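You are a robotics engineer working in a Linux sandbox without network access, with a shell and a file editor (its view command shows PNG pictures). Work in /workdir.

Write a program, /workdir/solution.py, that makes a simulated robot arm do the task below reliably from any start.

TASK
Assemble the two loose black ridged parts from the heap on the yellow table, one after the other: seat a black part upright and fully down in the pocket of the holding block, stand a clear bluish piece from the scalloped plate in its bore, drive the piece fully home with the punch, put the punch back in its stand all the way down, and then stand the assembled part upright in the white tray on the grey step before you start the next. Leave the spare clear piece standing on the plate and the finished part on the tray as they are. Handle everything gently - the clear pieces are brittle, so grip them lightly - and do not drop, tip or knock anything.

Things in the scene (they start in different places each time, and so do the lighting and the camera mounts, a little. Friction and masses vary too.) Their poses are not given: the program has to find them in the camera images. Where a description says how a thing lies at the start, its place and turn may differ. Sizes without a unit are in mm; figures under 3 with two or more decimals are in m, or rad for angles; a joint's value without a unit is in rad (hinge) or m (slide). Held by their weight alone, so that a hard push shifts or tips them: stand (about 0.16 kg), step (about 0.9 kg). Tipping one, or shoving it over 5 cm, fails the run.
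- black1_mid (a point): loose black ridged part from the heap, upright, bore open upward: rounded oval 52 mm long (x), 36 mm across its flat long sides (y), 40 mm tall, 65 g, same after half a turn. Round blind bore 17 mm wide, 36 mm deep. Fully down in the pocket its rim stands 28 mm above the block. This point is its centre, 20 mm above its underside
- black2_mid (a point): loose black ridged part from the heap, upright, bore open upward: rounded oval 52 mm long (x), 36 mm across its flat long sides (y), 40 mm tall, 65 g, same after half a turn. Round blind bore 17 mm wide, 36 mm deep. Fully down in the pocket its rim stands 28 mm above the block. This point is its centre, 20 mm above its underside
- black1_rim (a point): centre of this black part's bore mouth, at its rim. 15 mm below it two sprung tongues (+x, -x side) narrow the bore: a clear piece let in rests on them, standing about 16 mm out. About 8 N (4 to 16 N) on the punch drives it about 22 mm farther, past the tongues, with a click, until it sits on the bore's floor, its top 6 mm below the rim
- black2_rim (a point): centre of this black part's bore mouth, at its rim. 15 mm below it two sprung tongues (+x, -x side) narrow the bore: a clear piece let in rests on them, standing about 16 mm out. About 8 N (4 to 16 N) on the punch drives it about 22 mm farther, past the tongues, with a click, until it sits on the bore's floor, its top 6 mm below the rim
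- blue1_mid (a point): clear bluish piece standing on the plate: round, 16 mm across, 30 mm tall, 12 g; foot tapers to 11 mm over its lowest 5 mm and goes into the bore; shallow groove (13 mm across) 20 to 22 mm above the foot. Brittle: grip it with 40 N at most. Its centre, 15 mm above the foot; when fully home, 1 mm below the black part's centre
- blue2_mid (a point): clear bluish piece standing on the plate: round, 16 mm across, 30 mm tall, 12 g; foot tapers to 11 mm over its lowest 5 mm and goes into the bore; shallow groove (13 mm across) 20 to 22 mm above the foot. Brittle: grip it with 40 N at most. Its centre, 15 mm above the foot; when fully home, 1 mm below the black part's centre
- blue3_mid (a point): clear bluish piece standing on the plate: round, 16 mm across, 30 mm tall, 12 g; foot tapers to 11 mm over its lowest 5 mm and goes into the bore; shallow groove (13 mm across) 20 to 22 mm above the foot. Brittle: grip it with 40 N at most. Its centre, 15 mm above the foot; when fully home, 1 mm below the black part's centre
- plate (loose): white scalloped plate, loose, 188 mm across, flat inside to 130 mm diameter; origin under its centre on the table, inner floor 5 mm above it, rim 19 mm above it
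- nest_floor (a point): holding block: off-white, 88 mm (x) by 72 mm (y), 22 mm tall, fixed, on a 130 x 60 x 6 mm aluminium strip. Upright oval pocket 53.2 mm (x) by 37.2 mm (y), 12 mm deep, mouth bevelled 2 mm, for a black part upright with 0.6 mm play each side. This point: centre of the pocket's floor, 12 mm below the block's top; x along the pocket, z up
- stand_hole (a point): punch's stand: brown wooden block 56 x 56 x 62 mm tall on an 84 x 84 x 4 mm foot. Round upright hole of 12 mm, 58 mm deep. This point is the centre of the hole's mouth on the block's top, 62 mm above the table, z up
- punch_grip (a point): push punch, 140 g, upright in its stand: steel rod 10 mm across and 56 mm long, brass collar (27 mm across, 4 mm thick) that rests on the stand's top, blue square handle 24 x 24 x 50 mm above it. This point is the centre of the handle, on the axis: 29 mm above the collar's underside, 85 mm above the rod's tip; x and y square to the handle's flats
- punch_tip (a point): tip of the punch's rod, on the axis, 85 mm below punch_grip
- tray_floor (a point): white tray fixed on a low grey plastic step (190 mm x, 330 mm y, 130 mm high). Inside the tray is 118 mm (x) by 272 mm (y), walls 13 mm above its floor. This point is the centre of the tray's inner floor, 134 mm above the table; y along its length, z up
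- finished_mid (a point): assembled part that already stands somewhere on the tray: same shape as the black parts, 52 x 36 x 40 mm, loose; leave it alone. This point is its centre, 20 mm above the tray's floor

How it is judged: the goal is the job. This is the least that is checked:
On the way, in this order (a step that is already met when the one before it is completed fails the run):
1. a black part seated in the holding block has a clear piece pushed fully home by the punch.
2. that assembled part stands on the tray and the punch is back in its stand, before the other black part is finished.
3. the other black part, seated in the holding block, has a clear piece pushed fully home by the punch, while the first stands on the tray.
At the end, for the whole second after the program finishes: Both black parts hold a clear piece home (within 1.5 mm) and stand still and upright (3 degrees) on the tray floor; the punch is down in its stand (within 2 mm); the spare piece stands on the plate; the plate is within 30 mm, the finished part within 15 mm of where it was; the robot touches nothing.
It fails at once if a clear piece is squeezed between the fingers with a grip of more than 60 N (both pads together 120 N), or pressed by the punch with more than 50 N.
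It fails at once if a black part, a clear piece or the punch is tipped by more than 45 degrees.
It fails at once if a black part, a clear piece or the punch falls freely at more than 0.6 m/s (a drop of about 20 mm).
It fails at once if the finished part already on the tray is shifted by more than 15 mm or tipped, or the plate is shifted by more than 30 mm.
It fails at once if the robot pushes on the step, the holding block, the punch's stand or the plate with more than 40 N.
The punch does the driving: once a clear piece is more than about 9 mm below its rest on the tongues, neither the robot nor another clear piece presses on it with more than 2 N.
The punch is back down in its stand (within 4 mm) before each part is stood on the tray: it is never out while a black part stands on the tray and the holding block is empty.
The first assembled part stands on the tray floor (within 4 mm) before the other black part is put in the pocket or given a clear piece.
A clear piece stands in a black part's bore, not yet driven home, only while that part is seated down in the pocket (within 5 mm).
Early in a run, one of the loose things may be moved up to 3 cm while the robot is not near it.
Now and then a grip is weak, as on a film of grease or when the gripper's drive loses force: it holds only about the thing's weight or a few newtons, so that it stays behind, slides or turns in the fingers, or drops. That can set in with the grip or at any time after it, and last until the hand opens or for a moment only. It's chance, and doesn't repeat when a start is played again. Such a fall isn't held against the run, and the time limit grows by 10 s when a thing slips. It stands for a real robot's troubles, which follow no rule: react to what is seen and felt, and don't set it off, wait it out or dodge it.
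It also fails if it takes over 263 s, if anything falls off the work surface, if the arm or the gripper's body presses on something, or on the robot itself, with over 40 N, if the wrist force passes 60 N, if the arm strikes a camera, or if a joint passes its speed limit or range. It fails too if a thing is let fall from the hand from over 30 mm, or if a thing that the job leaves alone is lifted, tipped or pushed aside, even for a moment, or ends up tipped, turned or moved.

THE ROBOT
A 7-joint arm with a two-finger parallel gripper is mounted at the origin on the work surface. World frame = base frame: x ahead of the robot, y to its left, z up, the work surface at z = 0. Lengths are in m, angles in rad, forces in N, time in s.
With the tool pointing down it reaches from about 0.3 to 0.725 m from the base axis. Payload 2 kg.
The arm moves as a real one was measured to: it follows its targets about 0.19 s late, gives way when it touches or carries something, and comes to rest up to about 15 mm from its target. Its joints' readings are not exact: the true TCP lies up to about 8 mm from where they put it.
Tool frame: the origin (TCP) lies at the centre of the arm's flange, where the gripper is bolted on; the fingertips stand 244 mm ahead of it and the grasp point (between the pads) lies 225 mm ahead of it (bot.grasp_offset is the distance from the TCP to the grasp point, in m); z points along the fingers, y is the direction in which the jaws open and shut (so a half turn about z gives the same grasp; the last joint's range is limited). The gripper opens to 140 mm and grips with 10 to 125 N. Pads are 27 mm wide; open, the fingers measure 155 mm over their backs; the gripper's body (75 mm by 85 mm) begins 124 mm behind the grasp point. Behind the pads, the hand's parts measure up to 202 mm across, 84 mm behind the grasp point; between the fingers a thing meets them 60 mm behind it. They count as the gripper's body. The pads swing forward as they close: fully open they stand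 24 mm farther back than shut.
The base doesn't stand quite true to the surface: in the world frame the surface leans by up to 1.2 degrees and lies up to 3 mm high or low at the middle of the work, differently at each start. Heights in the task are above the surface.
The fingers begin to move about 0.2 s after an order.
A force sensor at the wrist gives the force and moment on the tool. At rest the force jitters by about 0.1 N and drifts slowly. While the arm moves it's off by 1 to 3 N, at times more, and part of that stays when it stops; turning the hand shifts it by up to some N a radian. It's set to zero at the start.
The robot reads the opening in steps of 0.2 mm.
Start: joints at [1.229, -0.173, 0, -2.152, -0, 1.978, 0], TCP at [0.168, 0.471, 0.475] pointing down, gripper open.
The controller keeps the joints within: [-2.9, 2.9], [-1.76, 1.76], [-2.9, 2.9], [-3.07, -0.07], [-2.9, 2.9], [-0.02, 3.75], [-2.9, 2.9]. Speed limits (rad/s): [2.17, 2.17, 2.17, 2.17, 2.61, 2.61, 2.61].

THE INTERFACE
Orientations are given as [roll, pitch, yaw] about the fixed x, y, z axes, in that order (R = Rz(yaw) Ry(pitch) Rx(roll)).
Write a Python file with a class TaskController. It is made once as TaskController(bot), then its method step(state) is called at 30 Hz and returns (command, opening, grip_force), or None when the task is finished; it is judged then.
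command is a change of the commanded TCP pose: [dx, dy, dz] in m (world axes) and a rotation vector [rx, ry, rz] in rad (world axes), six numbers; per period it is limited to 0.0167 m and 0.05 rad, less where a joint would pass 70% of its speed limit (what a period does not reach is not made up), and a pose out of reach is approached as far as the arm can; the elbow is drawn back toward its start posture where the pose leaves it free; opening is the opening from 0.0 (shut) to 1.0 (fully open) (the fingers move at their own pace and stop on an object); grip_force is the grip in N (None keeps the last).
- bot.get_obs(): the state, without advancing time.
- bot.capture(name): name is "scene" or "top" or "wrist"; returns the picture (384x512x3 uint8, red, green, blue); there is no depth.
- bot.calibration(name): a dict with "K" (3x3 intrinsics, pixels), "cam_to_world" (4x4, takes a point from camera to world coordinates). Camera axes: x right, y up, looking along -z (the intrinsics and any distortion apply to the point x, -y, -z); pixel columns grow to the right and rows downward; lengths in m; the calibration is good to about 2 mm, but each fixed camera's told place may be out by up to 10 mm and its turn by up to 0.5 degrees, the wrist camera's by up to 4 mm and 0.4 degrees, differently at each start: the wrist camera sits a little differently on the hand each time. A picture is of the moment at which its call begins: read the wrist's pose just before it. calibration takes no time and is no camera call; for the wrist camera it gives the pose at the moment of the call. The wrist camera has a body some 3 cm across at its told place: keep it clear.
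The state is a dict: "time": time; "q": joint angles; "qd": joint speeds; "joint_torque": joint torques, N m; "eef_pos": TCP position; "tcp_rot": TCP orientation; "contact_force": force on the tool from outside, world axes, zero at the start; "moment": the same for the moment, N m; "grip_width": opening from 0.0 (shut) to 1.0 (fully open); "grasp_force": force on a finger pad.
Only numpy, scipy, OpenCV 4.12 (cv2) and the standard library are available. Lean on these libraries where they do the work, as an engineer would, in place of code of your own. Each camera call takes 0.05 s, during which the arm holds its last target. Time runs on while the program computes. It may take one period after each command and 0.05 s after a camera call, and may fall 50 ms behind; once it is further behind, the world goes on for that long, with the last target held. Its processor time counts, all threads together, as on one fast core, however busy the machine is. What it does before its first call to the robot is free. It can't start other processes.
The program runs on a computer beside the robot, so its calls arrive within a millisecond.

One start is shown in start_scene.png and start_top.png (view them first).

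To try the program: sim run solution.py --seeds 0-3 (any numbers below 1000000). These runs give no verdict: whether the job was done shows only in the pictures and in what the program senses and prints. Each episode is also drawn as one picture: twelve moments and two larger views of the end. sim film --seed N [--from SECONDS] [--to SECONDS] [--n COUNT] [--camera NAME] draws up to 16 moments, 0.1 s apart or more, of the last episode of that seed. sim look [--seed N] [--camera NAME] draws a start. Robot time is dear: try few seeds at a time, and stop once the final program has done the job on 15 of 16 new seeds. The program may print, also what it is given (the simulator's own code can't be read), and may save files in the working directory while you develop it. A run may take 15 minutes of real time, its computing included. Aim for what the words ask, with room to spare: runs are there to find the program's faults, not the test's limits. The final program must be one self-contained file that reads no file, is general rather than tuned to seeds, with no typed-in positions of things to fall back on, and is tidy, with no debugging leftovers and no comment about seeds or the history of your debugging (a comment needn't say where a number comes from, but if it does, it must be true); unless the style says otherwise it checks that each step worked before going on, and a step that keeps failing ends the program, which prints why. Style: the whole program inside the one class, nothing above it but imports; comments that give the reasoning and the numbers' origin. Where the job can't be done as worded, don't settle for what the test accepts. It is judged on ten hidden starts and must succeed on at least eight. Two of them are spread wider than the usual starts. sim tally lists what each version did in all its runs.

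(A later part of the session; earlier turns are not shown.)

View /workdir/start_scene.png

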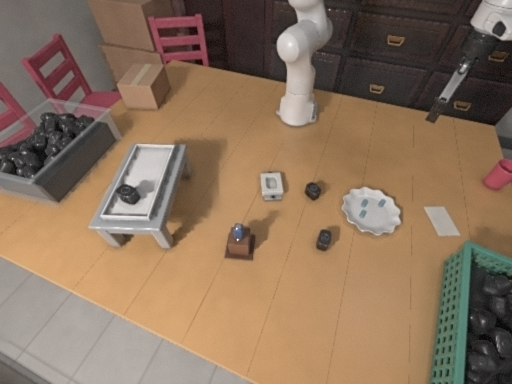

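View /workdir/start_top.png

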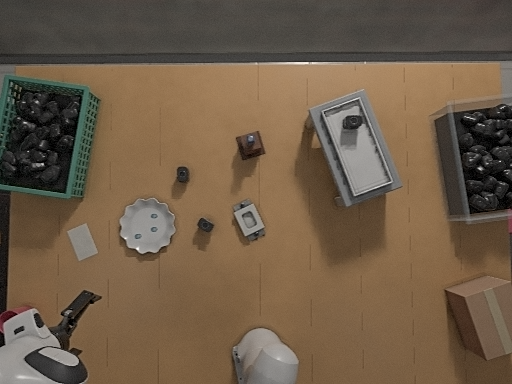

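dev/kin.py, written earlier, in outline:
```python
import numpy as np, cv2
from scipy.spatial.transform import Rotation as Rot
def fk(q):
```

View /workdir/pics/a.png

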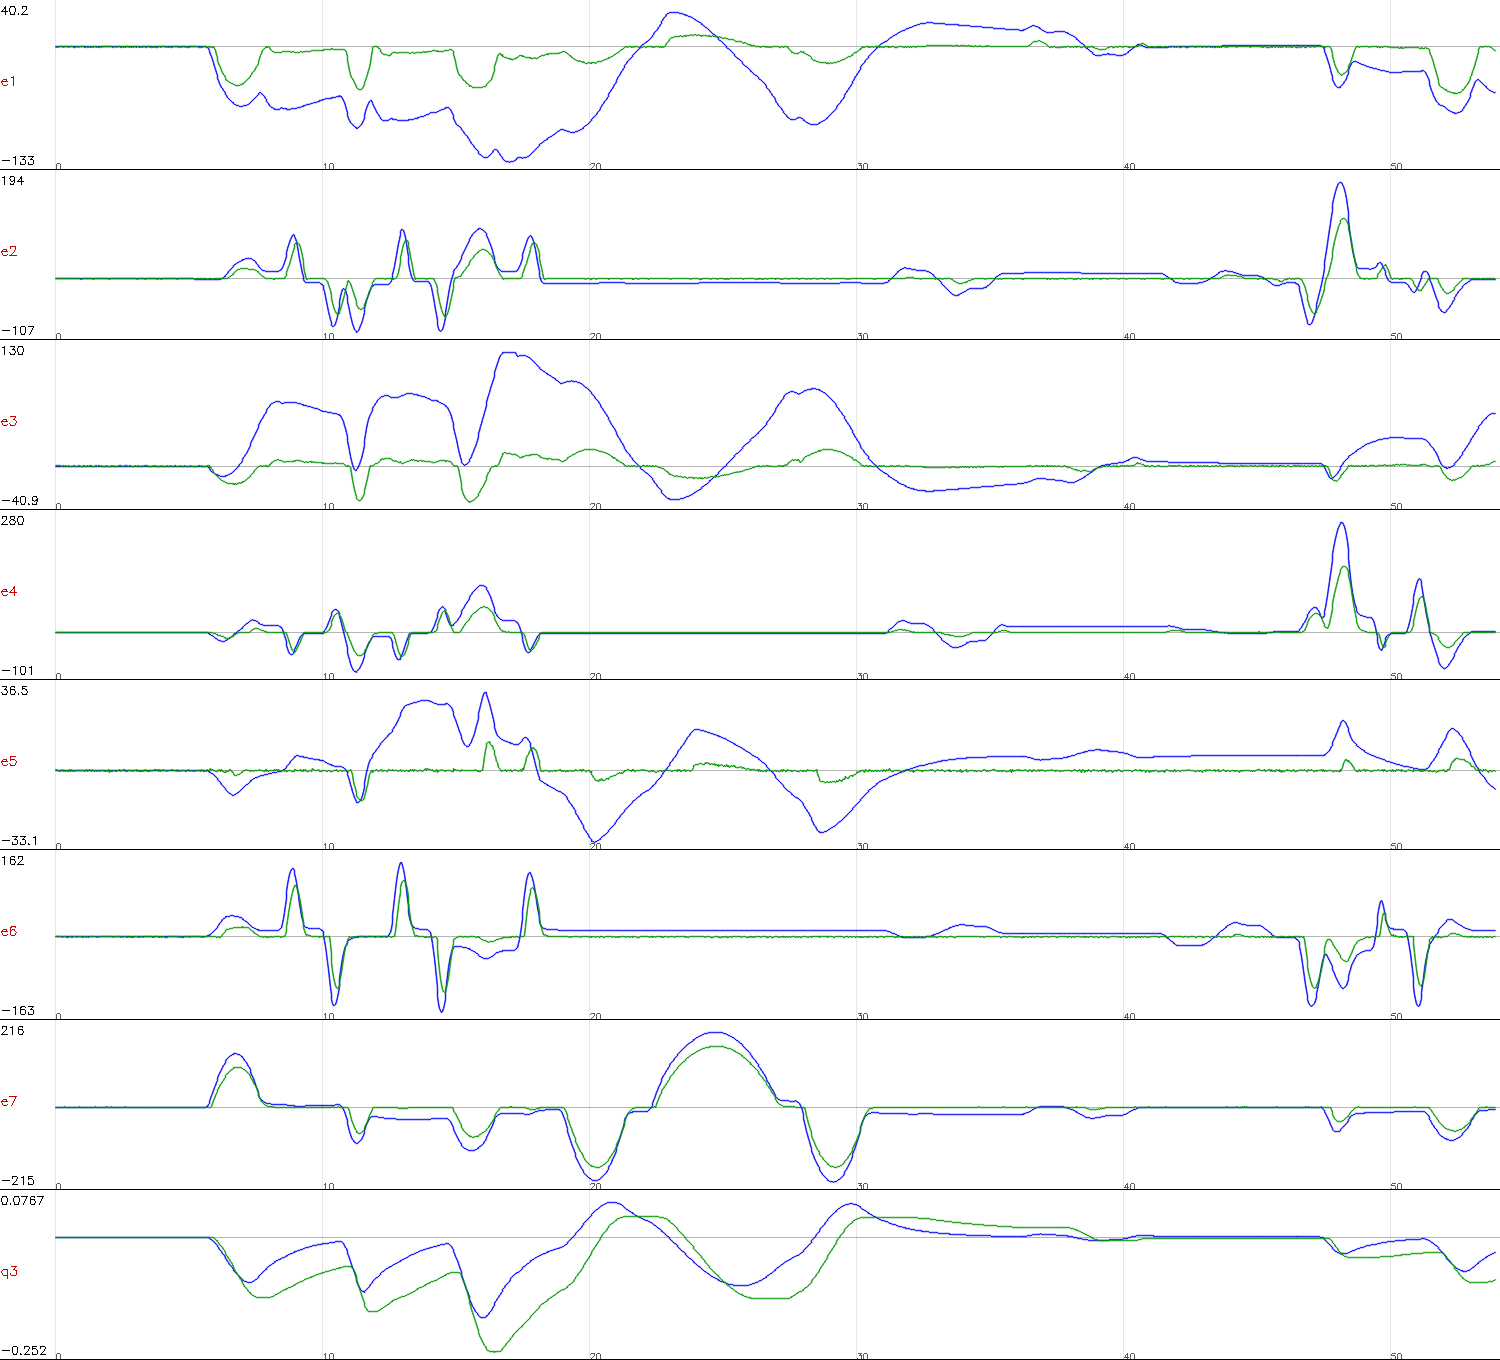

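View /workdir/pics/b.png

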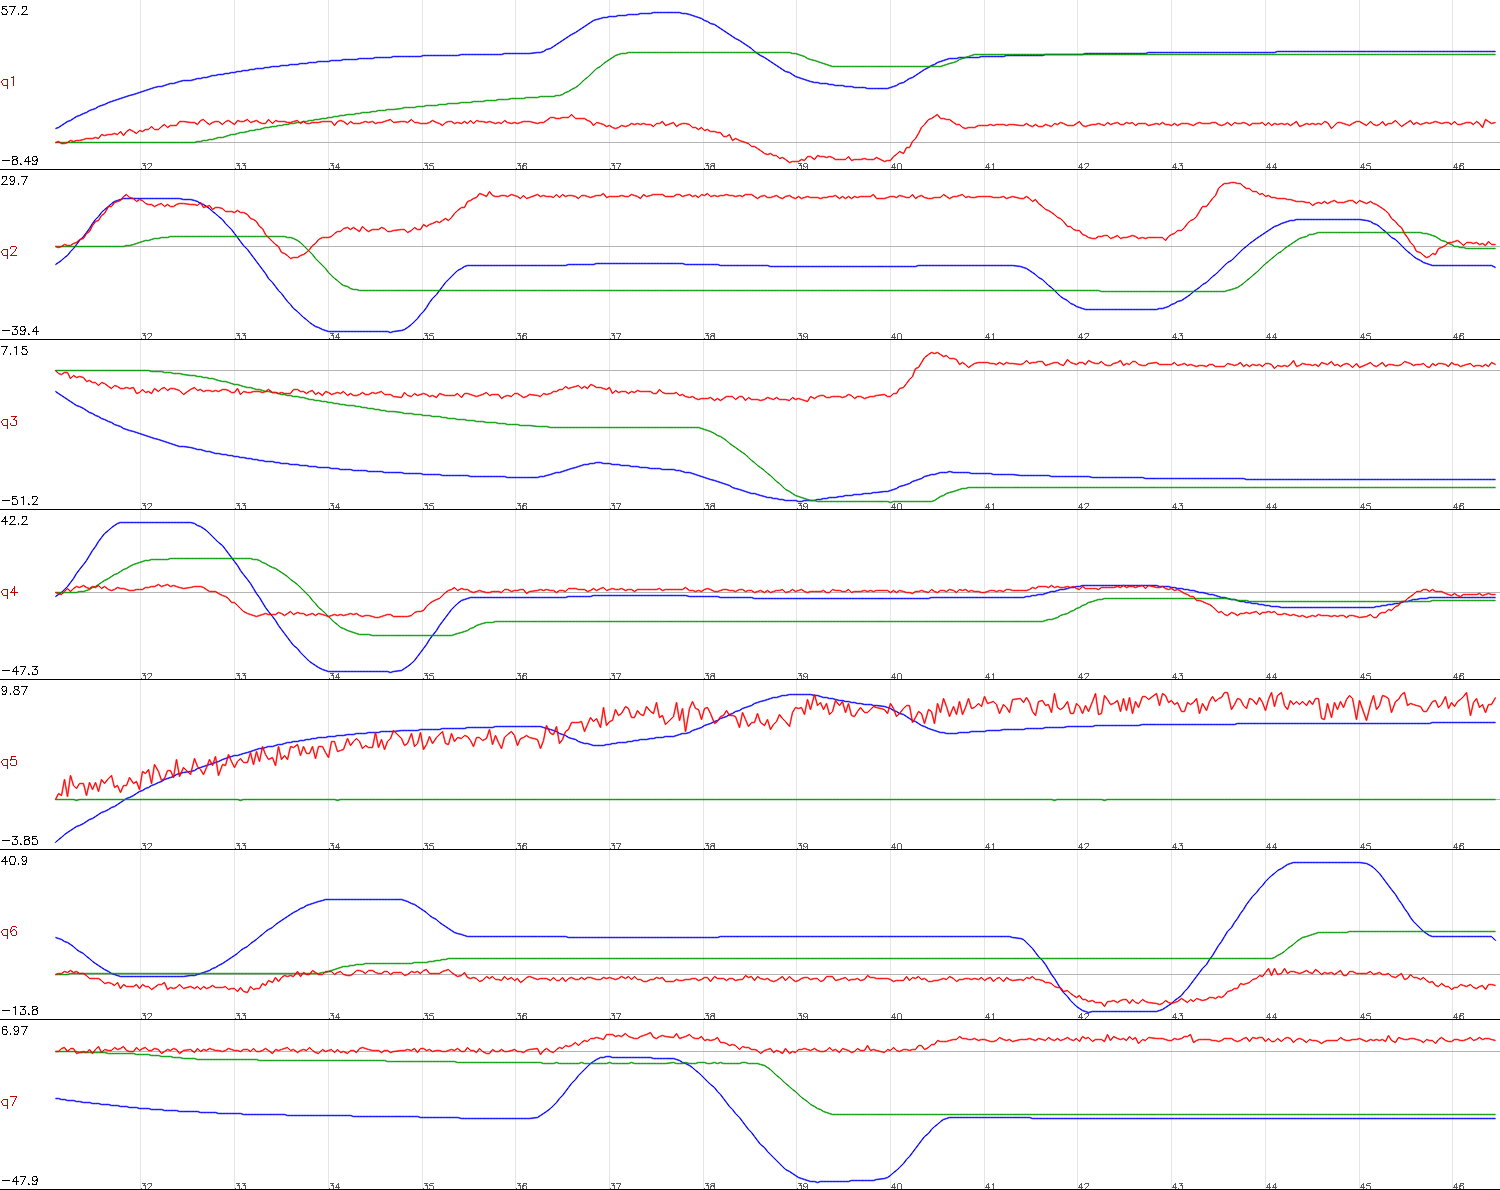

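```bash
cd /workdir; cat > dev/dyn3.py <<'E'
import pickle,glob,sys
sys.path.insert(0,'dev')
from kin import *
from scipy.signal import savgol_filter
np.set_printoptions(precision=3,suppress=True,linewidth=150)
def frames(q):
    T=np.eye(4);o=[]
    for i in range(7):
        c,s,ca,sa=np.cos(q[i]),np.sin(q[i]),np.cos(AL[i]),np.sin(AL[i])
        T=T@np.array([[c,-s,0,A[i]],[s*ca,c*ca,-sa,-sa*D[i]],[s*sa,c*sa,ca,ca*D[i]],[0,0,0,1]]);o.append(T)
    return o
MASS=[4.97,.647,3.229,3.588,1.226,1.667,.736+1.2]
COM=[[.0039,.0021,-.0476],[-.0031,-.0287,.0035],[.0275,.0393,-.0665],[-.0532,.1044,.0275],[-.012,.0411,-.0384],[.0601,-.0141,-.0105],[.004,-.002,.107-.045+.08]]
INE=[[.70,.70,.009],[.008,.028,.026],[.037,.036,.011],[.026,.02,.028],[.036,.029,.009],[.002,.004,.005],[.02,.02,.006]]
def massm(q):
    F=frames(q);M=np.eye(7)*.1
    for k in range(7):
        c=F[k][:3,:3]@COM[k]+F[k][:3,3];Jv=np.zeros((3,7));Jw=np.zeros((3,7))
        for i in range(k+1): Jw[:,i]=F[i][:3,2];Jv[:,i]=np.cross(F[i][:3,2],c-F[i][:3,3])
        M+=MASS[k]*Jv.T@Jv+Jw.T@F[k][:3,:3]@np.diag(INE[k])@F[k][:3,:3].T@Jw
    return M
def greg(q):
    F=frames(q);Y=np.zeros((7,28))
    for k in range(7):
        for i in range(k+1):
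            z=F[i][:3,2]
            Y[i,4*k]=np.cross(z,F[k][:3,3]-F[i][:3,3])[2]
            for a in range(3): Y[i,4*k+1+a]=np.cross(z,F[k][:3,a])[2]
    return Y*9.81
def ikrun(log,gain):
    qc=log[0][0]['q'].copy();QC=[]
    for st,p,R,o in log:
        for it in range(2):
            T,J=fk(qc);e=np.r_[p-T[:3,3],(Rot.from_quat(R)*Rot.from_matrix(T[:3,:3]).inv()).as_rotvec()]
            Ji=np.linalg.pinv(J);g=np.zeros(7);g[2]=-qc[2];qc=qc+Ji@e+(np.eye(7)-Ji@J)@g*(gain if it==0 else 0)
        QC.append(qc)
    return np.array(QC)
if __name__=='__main__':
  for f in sorted(glob.glob('data/ex_*')):
    log,shots=pickle.load(open(f,'rb'))
    t=np.array([l[0]['time'] for l in log]);q=np.array([l[0]['q'] for l in log]);qd=np.array([l[0]['qd'] for l in log]);tau=np.array([l[0]['joint_torque'] for l in log])
    Js=np.array([fk(x)[1] for x in q]);G=np.array([greg(x) for x in q])
    best=None
    for gain in (.0125,.0167,.02,.025,.033):
      QC=ikrun(log,gain)
      for d in (.5,1,1.5,2,2.5,3):
        k=np.arange(len(t));E=np.array([np.interp(k-d,k,QC[:,i]) for i in range(7)]).T-q
        def reg(E): return np.concatenate([E[:,:,None]*np.eye(7),Js.transpose(0,2,1)*np.einsum('nij,nj->ni',Js,E)[:,None,:]],2)
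        Y=np.concatenate([reg(E),-reg(qd),G],2).reshape(-1,54)
        x=np.linalg.lstsq(Y,tau.ravel(),rcond=1e-6)[0];r=(Y@x-tau.ravel()).std()
        if best is None or r<best[0]: best=(r,gain,d,x,(Y@x-tau.ravel()).reshape(-1,7))
    r,gain,d,x,res=best
    print(r,gain,d,'\nKq',x[:7],'Kx',x[7:13],'\nKqd',x[13:20],'Kxd',x[20:26],res.std(0))
    qdd=np.gradient(savgol_filter(qd,5,2,axis=0),t,axis=0)
    fr=tau-G@x[26:]-np.array([massm(a)@b for a,b in zip(q,qdd)])
    for i in range(7):
        print(i,[ '%.2f'%np.median(fr[(qd[:,i]>a)&(qd[:,i]<b),i]) if ((qd[:,i]>a)&(qd[:,i]<b)).sum()>3 else '-' for a,b in ((-2,-.2),(-.2,-.05),(-.05,-.02),(-.02,-.005),(.005,.02),(.02,.05),(.05,.2),(.2,2))])
  plot([('f%d'%(i+1),t,[fr[:,i],np.clip(qd[:,i]*20,-.3,.3),res[:,i]]) for i in range(7)],'pics/a.png')
E
python3 dev/dyn3.py
```

View /workdir/pics/a.png

```text
0.1314107162775853 0.025 3 
Kq [42.113 29.819 45.556 24.723 42.268 24.344  1.772] Kx [418.62  409.604 410.491  26.491  23.697  20.905] 
Kqd [5.288 6.629 4.465 5.763 4.402 2.301 0.156] Kxd [33.484 38.242 35.698  0.947  1.762  2.716] [0.223 0.099 0.173 0.078 0.085 0.063 0.083]
0 ['-1.06', '-0.82', '-0.91', '-0.85', '0.87', '0.86', '0.82', '-']
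1 ['-1.78', '-2.07', '-1.82', '-1.81', '0.49', '0.52', '0.50', '0.72']
2 ['-0.66', '-0.69', '-0.64', '-0.54', '0.95', '1.00', '1.05', '-']
3 ['-0.21', '-0.05', '-0.03', '-0.06', '1.35', '1.37', '1.39', '1.33']
4 ['-', '-0.68', '-0.71', '-0.92', '1.09', '1.16', '1.13', '-']
5 ['-0.70', '-0.74', '-0.74', '-0.76', '1.00', '0.95', '0.96', '0.94']
6 ['-0.33', '-0.32', '-0.32', '-0.32', '0.32', '0.31', '0.37', '0.35']
0.11039795840761532 0.025 3 
Kq [44.867 30.665 49.249 26.889 32.72  23.213 10.205] Kx [386.591 379.029 405.736   5.064   1.475   8.626] 
Kqd [5.906 6.736 5.998 5.954 2.346 2.149 1.295] Kxd [33.137 32.649 35.434  1.345  2.029  0.921] [0.134 0.093 0.111 0.07  0.067 0.065 0.08 ]
0 ['-1.32', '-1.21', '-1.07', '-1.16', '0.44', '0.49', '0.43', '0.74']
1 ['-1.74', '-1.77', '-1.40', '-1.40', '0.55', '0.56', '0.41', '0.48']
2 ['-1.15', '-0.82', '-0.76', '-0.76', '0.92', '0.86', '0.86', '-']
3 ['-0.55', '-0.40', '-0.38', '-0.12', '1.23', '1.28', '1.59', '1.61']
4 ['-', '-0.61', '-0.54', '-0.68', '0.76', '0.73', '0.65', '-']
5 ['-0.56', '-0.38', '-0.33', '-0.38', '0.52', '0.53', '0.59', '0.66']
6 ['-0.34', '-0.30', '-0.31', '-0.31', '0.30', '0.33', '0.31', '0.34']
```

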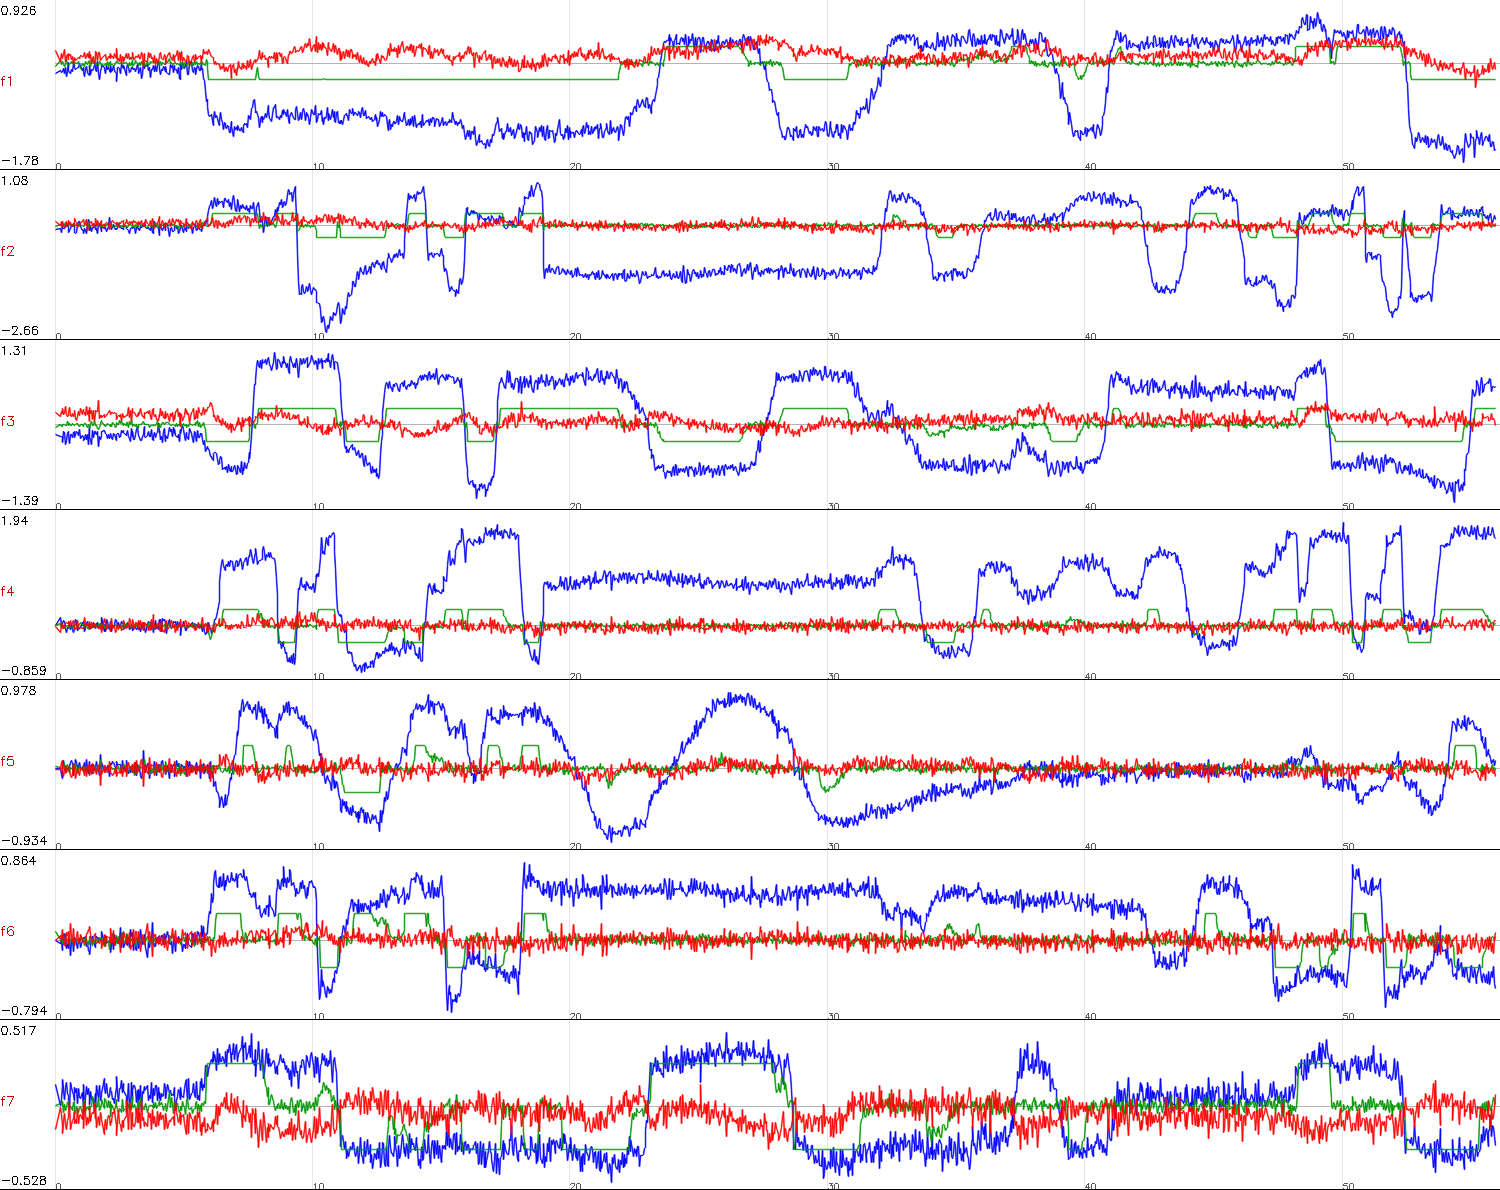

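```bash
cd /workdir; cat > dev/dyn4.py <<'E'
import pickle,glob,sys
sys.path.insert(0,'dev')
from dyn3 import *
Kq=np.array([40,30,50,25,35,25,10.]);Kx=np.array([400,400,400,15,15,15.]);Dq=np.array([4,6,5,5,3,2,1.]);Dx=np.array([37,37,37,2,2,2.])
for f in sorted(glob.glob('data/ex_*')):
    log,shots=pickle.load(open(f,'rb'))
    t=np.array([l[0]['time'] for l in log]);q=np.array([l[0]['q'] for l in log]);qd=np.array([l[0]['qd'] for l in log]);tau=np.array([l[0]['joint_torque'] for l in log])
    Js=np.array([fk(x)[1] for x in q]);G=np.array([greg(x) for x in q])
    KP=np.diag(Kq)+np.einsum('nji,j,njk->nik',Js,Kx,Js);KD=np.diag(Dq)+np.einsum('nji,j,njk->nik',Js,Dx,Js)
    for gain in (.02,.0225,.025,.0275):
        QC=ikrun(log,gain);k=np.arange(len(t))
        cols=[np.einsum('nij,nj->ni',KP,QC[np.maximum(k-d,0)]-q) for d in range(0,7)]
        Y=np.concatenate([np.stack(cols,2),-np.einsum('nij,nj->ni',KD,qd)[...,None],G,np.tile(np.eye(7),(len(t),1,1))],2)[:,[1,3,5]].reshape(-1,43)
        y=tau[:,[1,3,5]].ravel();x=np.linalg.lstsq(Y,y,rcond=1e-6)[0]
        Y2=np.concatenate([np.stack(cols,2),-np.einsum('nij,nj->ni',KD,qd)[...,None]],2)@x[:8]
        print(gain,x[:8],x[:7].sum(),(Y@x-y).std(),(Y2-tau)[:,[0,2]].std(0))
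E
python3 dev/dyn4.py
```

```text
0.02 [-0.097  0.215 -0.15   1.075 -0.083  0.252 -0.246  1.04 ] 0.9662778507609474 0.09140392873642433 [0.485 0.659]
0.0225 [-0.099  0.22  -0.155  1.079 -0.086  0.254 -0.248  1.04 ] 0.9656942764894673 0.09145761781960501 [0.327 0.49 ]
0.025 [-0.1    0.224 -0.157  1.078 -0.081  0.249 -0.247  1.039] 0.9654647340434788 0.0915769077745103 [0.267 0.454]
0.0275 [-0.101  0.226 -0.157  1.074 -0.073  0.24  -0.243  1.039] 0.9654119201033156 0.09173927915164544 [0.309 0.525]
0.02 [ 0.058 -0.231  0.253  0.899  0.288 -0.345  0.044  1.018] 0.9659221597727676 0.0862151474116428 [0.554 0.803]
0.0225 [ 0.056 -0.227  0.251  0.899  0.29  -0.349  0.044  1.016] 0.964399813519055 0.08610416250276247 [0.283 0.541]
0.025 [ 0.056 -0.228  0.254  0.893  0.301 -0.362  0.048  1.015] 0.9633977339323162 0.08620842598352757 [0.14  0.457]
0.0275 [ 0.057 -0.23   0.262  0.881  0.319 -0.38   0.055  1.013] 0.9627443617213819 0.08642354646537218 [0.253 0.544]
```

```bash
cd /workdir; cat > dev/armsim.py <<'E'
import sys;sys.path.insert(0,'/workdir/dev')
from dyn3 import *
Kq=np.array([40,30,50,25,35,25,10.]);Kx=np.array([400,400,400,15,15,15.]);Dq=np.array([4,6,5,5,3,2,1.]);Dx=np.array([37,37,37,2,2,2.])
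F0=np.array([.85,1.1,.82,.75,.8,.65,.32])
def rv(R): return cv2.Rodrigues(R)[0].ravel()
def rm(v): return cv2.Rodrigues(np.asarray(v,float))[0]
class Arm:
    def __init__(s,rng,q=None,delay=None):
        s.q=np.array([1.229,-0.173,0,-2.152,0,1.978,0]) if q is None else np.array(q,float);s.v=np.zeros(7);s.qc=s.q.copy()
        s.f=F0*rng.uniform(.7,1.35,7);s.b=np.array([0,-.55,0,.55,0,.1,0])+rng.normal(0,.12,7)*F0;s.hist=[s.qc.copy()]*5;s.delay=delay or rng.uniform(2.1,2.9);s.fr=np.zeros(7);s.k=0;s.rng=rng
    def state(s):
        T,J=fk(s.q);return dict(time=s.k/30,q=s.q.copy(),qd=s.v+s.rng.normal(0,.0015,7),eef_pos=T[:3,3].copy(),tcp_rot=Rot.from_matrix(T[:3,:3]).as_euler('xyz'),contact_force=np.zeros(3),moment=np.zeros(3),grip_width=1.,grasp_force=0.)
    def step(s,c):
        c=np.array(c);n=np.linalg.norm(c[:3]);c[:3]*=min(1,.0167/(n+1e-12));n=np.linalg.norm(c[3:]);c[3:]*=min(1,.05/(n+1e-12))
        T,J=fk(s.qc);p=T[:3,3]+c[:3];R=rm(c[3:])@T[:3,:3];q0=s.qc.copy()
        for it in range(2):
            if it: T,J=fk(s.qc)
            e=np.r_[p-T[:3,3],rv(R@T[:3,:3].T)];Ji=J.T@np.linalg.inv(J@J.T);g=np.zeros(7);g[2]=-s.qc[2]*.025*(it==0);s.qc=s.qc+Ji@(e-J@g)+g
        m=np.abs(s.qc-q0).max()/.0506
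        if m>1: s.qc=q0+(s.qc-q0)/m
        s.hist=[s.qc.copy()]+s.hist[:4]
        T,J=fk(s.q);KP=np.diag(Kq)+J.T@(Kx[:,None]*J);KD=np.diag(Dq)+J.T@(Dx[:,None]*J)
        if s.k%5==0: s.M=massm(s.q)
        N=5;h=1/30/N;W=np.linalg.inv(s.M+h*KD)*h;Wl=W.tolist();f=s.f.tolist()
        for i in range(N):
            qc=s.hist[int(np.ceil(s.delay-(i+.5)/N))]
            v=(s.v+W@(KP@(qc-s.q)-KD@s.v-s.b-s.fr)).tolist();fr=s.fr.tolist()
            for it in range(6):
                for j in range(7):
                    n=max(-f[j],min(f[j],fr[j]+v[j]/Wl[j][j]));d=n-fr[j]
                    if d: fr[j]=n;v=[a-d*w for a,w in zip(v,Wl[j])]
            s.v=np.array(v);s.fr=np.array(fr);s.q=s.q+h*s.v
        s.k+=1
if __name__=='__main__':
    log,shots=pickle.load(open(sorted(glob.glob('data/ex_*'))[1],'rb'))
    for dl in (1.5,2,2.5,3):
        a=Arm(np.random.default_rng(0),log[0][0]['q'],dl);a.f=np.array([.82,1.05,.82,.8,.68,.47,.32]);a.b=np.array([0,-.5,0,.5,0,.1,0])
        p=log[0][1];R=Rot.from_quat(log[0][2]);Q=[]
        for st,p1,R1,o in log:
            Q.append(a.q);R1=Rot.from_quat(R1);a.step(np.r_[p1-p,(R1*R.inv()).as_rotvec()]);p,R=p1,R1
        print(dl,(np.array(Q)-[l[0]['q'] for l in log]).std(0)*1e3)
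E
time python3 dev/armsim.py
```

```text
1.5 [ 5.126  5.431  2.972  6.353  3.157 11.346 15.793]
2 [3.732 3.365 2.303 4.628 3.087 9.525 9.599]
2.5 [2.952 2.128 2.126 3.694 3.054 8.543 5.675]
3 [2.294 1.509 2.37  3.022 3.025 7.579 2.618]

real	0m5.669s
user	0m5.837s
sys	0m0.184s
```

```bash
cd /workdir; cat > dev/ctl.py <<'E'
import sys;sys.path.insert(0,'/workdir/dev')
from armsim import *
from multiprocessing import Pool
def down(y): return Rot.from_euler('xyz',[np.pi,0,y]).as_matrix()
class C:
    def __init__(s,st,P):
        s.P=P;T,_=fk(st['q']);s.cp=T[:3,3].copy();s.cR=T[:3,:3].copy();s.h=[(s.cp.copy(),s.cR.copy())]*6;s.b=np.array([0,-.55,0,.55,0,.1,0]);s.V=np.zeros(6);s.k=0
    def __call__(s,st,p,R):
        P=s.P;T,J=fk(st['q']);Ji=J.T@np.linalg.inv(J@J.T)
        s.h=[(p,R)]+s.h[:5]
        V=np.r_[p-s.h[1][0],rv(R@s.h[1][1].T)]*30;Acc=(V-s.V)*30;s.V=V
        pd,Rd=s.h[4];e=np.r_[pd-T[:3,3],rv(Rd@T[:3,:3].T)]
        Vd=np.r_[s.h[3][0]-s.h[5][0],rv(s.h[3][1]@s.h[5][1].T)]*15
        ed=Vd-J@st['qd']
        KP=np.diag(Kq)+J.T@(Kx[:,None]*J);KD=np.diag(Dq)+J.T@(Dx[:,None]*J)
        if s.k%5==0: s.M=massm(st['q'])
        s.k+=1
        vq=Ji@V;eq=Ji@(e+P['lead']*ed)
        sg=np.tanh(vq/P['v0']+eq/P['e0'])
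        s.b=np.clip(s.b+(P['ki']*KP@np.clip(eq,-P['ec'],P['ec'])+P['ks']*F0*np.tanh(eq/P['e1']))/30,-2*F0-.5,2*F0+.5)
        tau=KD@vq+P['m']*s.M@Ji@Acc+P['phi']*F0*sg+s.b
        off=J@np.linalg.solve(KP,tau)+P['kp']*(e+P['lead']*ed)
        tp=p+off[:3];tR=rm(off[3:])@R
        d=np.r_[tp-s.cp,rv(tR@s.cR.T)]
        d/=max(1,np.linalg.norm(d[:3])/.016,np.linalg.norm(d[3:])/.048,np.abs(Ji@d).max()/.045)
        s.cp=s.cp+d[:3];s.cR=rm(d[3:])@s.cR
        return d
def seg(a,b,T):
    n=int(T*30);u=np.arange(1,n+1)/n;u=u**3*(10-15*u+6*u*u);return a+u[:,None]*(b-a)
def trial(args,full=False):
    P,seed,CC=args;rng=np.random.default_rng(seed)
    r=rng.uniform(.42,.7);th=rng.uniform(-.4,.6);a=np.array([r*np.cos(th),r*np.sin(th),.32,rng.uniform(-1,1)])
    s0=a+[rng.uniform(-.1,.02),rng.uniform(-.15,.15),.06,rng.uniform(-.6,.6)]
    q=np.array([th,.1,0,-2.1,0,2.2,0])
    for i in range(30):
        T,J=fk(q);Ji=np.linalg.pinv(J);g=np.zeros(7);g[2]=-q[2];q=q+.5*(Ji@(np.r_[s0[:3]-T[:3,3],rv(down(s0[3])@T[:3,:3].T)]-J@g)+g)
    arm=Arm(rng,q,3);c=CC(arm.state(),P)
    b=a+np.r_[rng.normal(0,.004,2),-.01,rng.normal(0,.03)];d=b-[0,0,.04,0];e=d+np.r_[rng.normal(0,.0015,2),0,0]
    parts=[(seg(s0,a,1.5),0.03),(seg(a,a,.6),.1),(seg(a,b,.5),.2),(seg(b,b,.5),.4),(seg(b,b,.3),1),(seg(b,d,1.5),1),(seg(d,d,.6),1),(seg(d,e,.4),.4),(seg(e,e,.5),.5),(seg(e,e,.7),1),(seg(e,e+[0,0,.06,0],1.2),.5)]
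    ref=np.vstack([p for p,w in parts]);w=np.concatenate([[w]*len(p) for p,w in parts]);E=[]
    for k,x in enumerate(ref):
        st=arm.state();T,_=fk(st['q']);xd=ref[max(k-4,0)]
        E.append(np.r_[T[:3,3]+.235*T[:3,2]-xd[:3]+[0,0,.235],rv(T[:3,:3]@down(xd[3]).T)])
        arm.step(c(st,x[:3],down(x[3])))
    E=np.array(E)*1e3
    if full: return E
    return np.sqrt(np.sum(w**2*((E**2)@[1,1,.4,.008,.008,.005]))/np.sum(w**2))
def optimise(CC,P0,gens=12,pop=16,ns=6):
    keys=list(P0);mu=np.log([P0[k] for k in keys]);sg=np.full(len(keys),.45);rng=np.random.default_rng(0)
    with Pool(4) as pool:
        for g in range(gens):
            X=mu+sg*rng.normal(size=(pop,len(keys)));X[0]=mu
            r=np.array(pool.map(trial,[(dict(zip(keys,np.exp(x))),g*ns+s,CC) for x in X for s in range(ns)])).reshape(pop,ns).mean(1)
            el=X[np.argsort(r)[:4]];sg=.75*sg+.25*np.sqrt(((el-mu)**2).mean(0));mu=el.mean(0)
            print(g,r[0].round(3),r.min().round(3),{k:float('%.3g'%v) for k,v in zip(keys,np.exp(mu))},flush=True)
    return dict(zip(keys,np.exp(mu)))
def show(CC,P):
    ser=[]
    for s in range(100,104):
        E=trial((P,s,CC),True);t=np.arange(len(E))/30;ser+=[('pos',t,np.clip(E[:,:3].T,-3,3)),('rot',t,np.clip(E[:,3:].T,-20,20))]
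    plot(ser,'/workdir/pics/a.png',H=140)
if __name__=='__main__':
    P=optimise(C,dict(lead=.05,v0=.01,e0=.003,ki=2,ec=.004,ks=.3,e1=.001,m=.8,phi=.7,kp=.4),16)
    show(C,P)
E
export OMP_NUM_THREADS=1 OPENBLAS_NUM_THREADS=1; time python3 dev/ctl.py
```

View /workdir/pics/a.png

```text
0 1.175 0.949 {'lead': 0.0392, 'v0': 0.0107, 'e0': 0.00252, 'ki': 1.98, 'ec': 0.00473, 'ks': 0.228, 'e1': 0.000952, 'm': 0.917, 'phi': 0.885, 'kp': 0.76}
1 1.128 1.039 {'lead': 0.0452, 'v0': 0.0105, 'e0': 0.00304, 'ki': 1.17, 'ec': 0.0039, 'ks': 0.234, 'e1': 0.000763, 'm': 0.754, 'phi': 0.76, 'kp': 0.955}
2 0.991 0.874 {'lead': 0.0465, 'v0': 0.0103, 'e0': 0.00278, 'ki': 1.12, 'ec': 0.00504, 'ks': 0.275, 'e1': 0.000749, 'm': 0.73, 'phi': 0.882, 'kp': 0.948}
3 1.026 0.939 {'lead': 0.0453, 'v0': 0.0106, 'e0': 0.00361, 'ki': 0.91, 'ec': 0.00586, 'ks': 0.238, 'e1': 0.000717, 'm': 0.757, 'phi': 0.853, 'kp': 0.93}
4 1.082 1.082 {'lead': 0.0465, 'v0': 0.00977, 'e0': 0.00263, 'ki': 0.922, 'ec': 0.00614, 'ks': 0.271, 'e1': 0.000725, 'm': 0.785, 'phi': 0.832, 'kp': 0.884}
5 0.951 0.897 {'lead': 0.0477, 'v0': 0.00866, 'e0': 0.00213, 'ki': 0.581, 'ec': 0.00436, 'ks': 0.235, 'e1': 0.000774, 'm': 0.745, 'phi': 0.906, 'kp': 0.818}
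6 0.858 0.853 {'lead': 0.0487, 'v0': 0.00888, 'e0': 0.00192, 'ki': 0.422, 'ec': 0.00501, 'ks': 0.204, 'e1': 0.000723, 'm': 0.804, 'phi': 0.889, 'kp': 0.877}
7 0.909 0.829 {'lead': 0.0525, 'v0': 0.00743, 'e0': 0.00162, 'ki': 0.307, 'ec': 0.00413, 'ks': 0.177, 'e1': 0.000701, 'm': 1.02, 'phi': 1.0, 'kp': 0.768}
8 0.881 0.845 {'lead': 0.0533, 'v0': 0.00735, 'e0': 0.00186, 'ki': 0.472, 'ec': 0.00646, 'ks': 0.171, 'e1': 0.000678, 'm': 1.0, 'phi': 1.01, 'kp': 0.824}
9 1.002 0.931 {'lead': 0.0666, 'v0': 0.00864, 'e0': 0.00229, 'ki': 0.429, 'ec': 0.0064, 'ks': 0.14, 'e1': 0.000646, 'm': 1.01, 'phi': 1.01, 'kp': 0.789}
10 0.989 0.895 {'lead': 0.083, 'v0': 0.00735, 'e0': 0.00306, 'ki': 0.399, 'ec': 0.00495, 'ks': 0.14, 'e1': 0.000736, 'm': 1.07, 'phi': 0.941, 'kp': 0.754}
11 0.831 0.791 {'lead': 0.0688, 'v0': 0.00651, 'e0': 0.00338, 'ki': 0.342, 'ec': 0.00484, 'ks': 0.13, 'e1': 0.000665, 'm': 1.17, 'phi': 1.02, 'kp': 0.736}
12 0.859 0.799 {'lead': 0.0652, 'v0': 0.00611, 'e0': 0.00392, 'ki': 0.212, 'ec': 0.00401, 'ks': 0.143, 'e1': 0.000623, 'm': 1.14, 'phi': 0.925, 'kp': 0.797}
13 0.745 0.726 {'lead': 0.0665, 'v0': 0.00557, 'e0': 0.00303, 'ki': 0.262, 'ec': 0.00443, 'ks': 0.191, 'e1': 0.000587, 'm': 1.16, 'phi': 0.923, 'kp': 0.751}
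14 0.918 0.877 {'lead': 0.0697, 'v0': 0.00584, 'e0': 0.00247, 'ki': 0.224, 'ec': 0.00471, 'ks': 0.167, 'e1': 0.000558, 'm': 1.03, 'phi': 0.926, 'kp': 0.808}
15 0.896 0.852 {'lead': 0.0656, 'v0': 0.00561, 'e0': 0.00218, 'ki': 0.176, 'ec': 0.00477, 'ks': 0.139, 'e1': 0.000582, 'm': 1.0, 'phi': 0.915, 'kp': 0.848}

real	2m25.069s
user	9m17.644s
sys	0m0.366s
```

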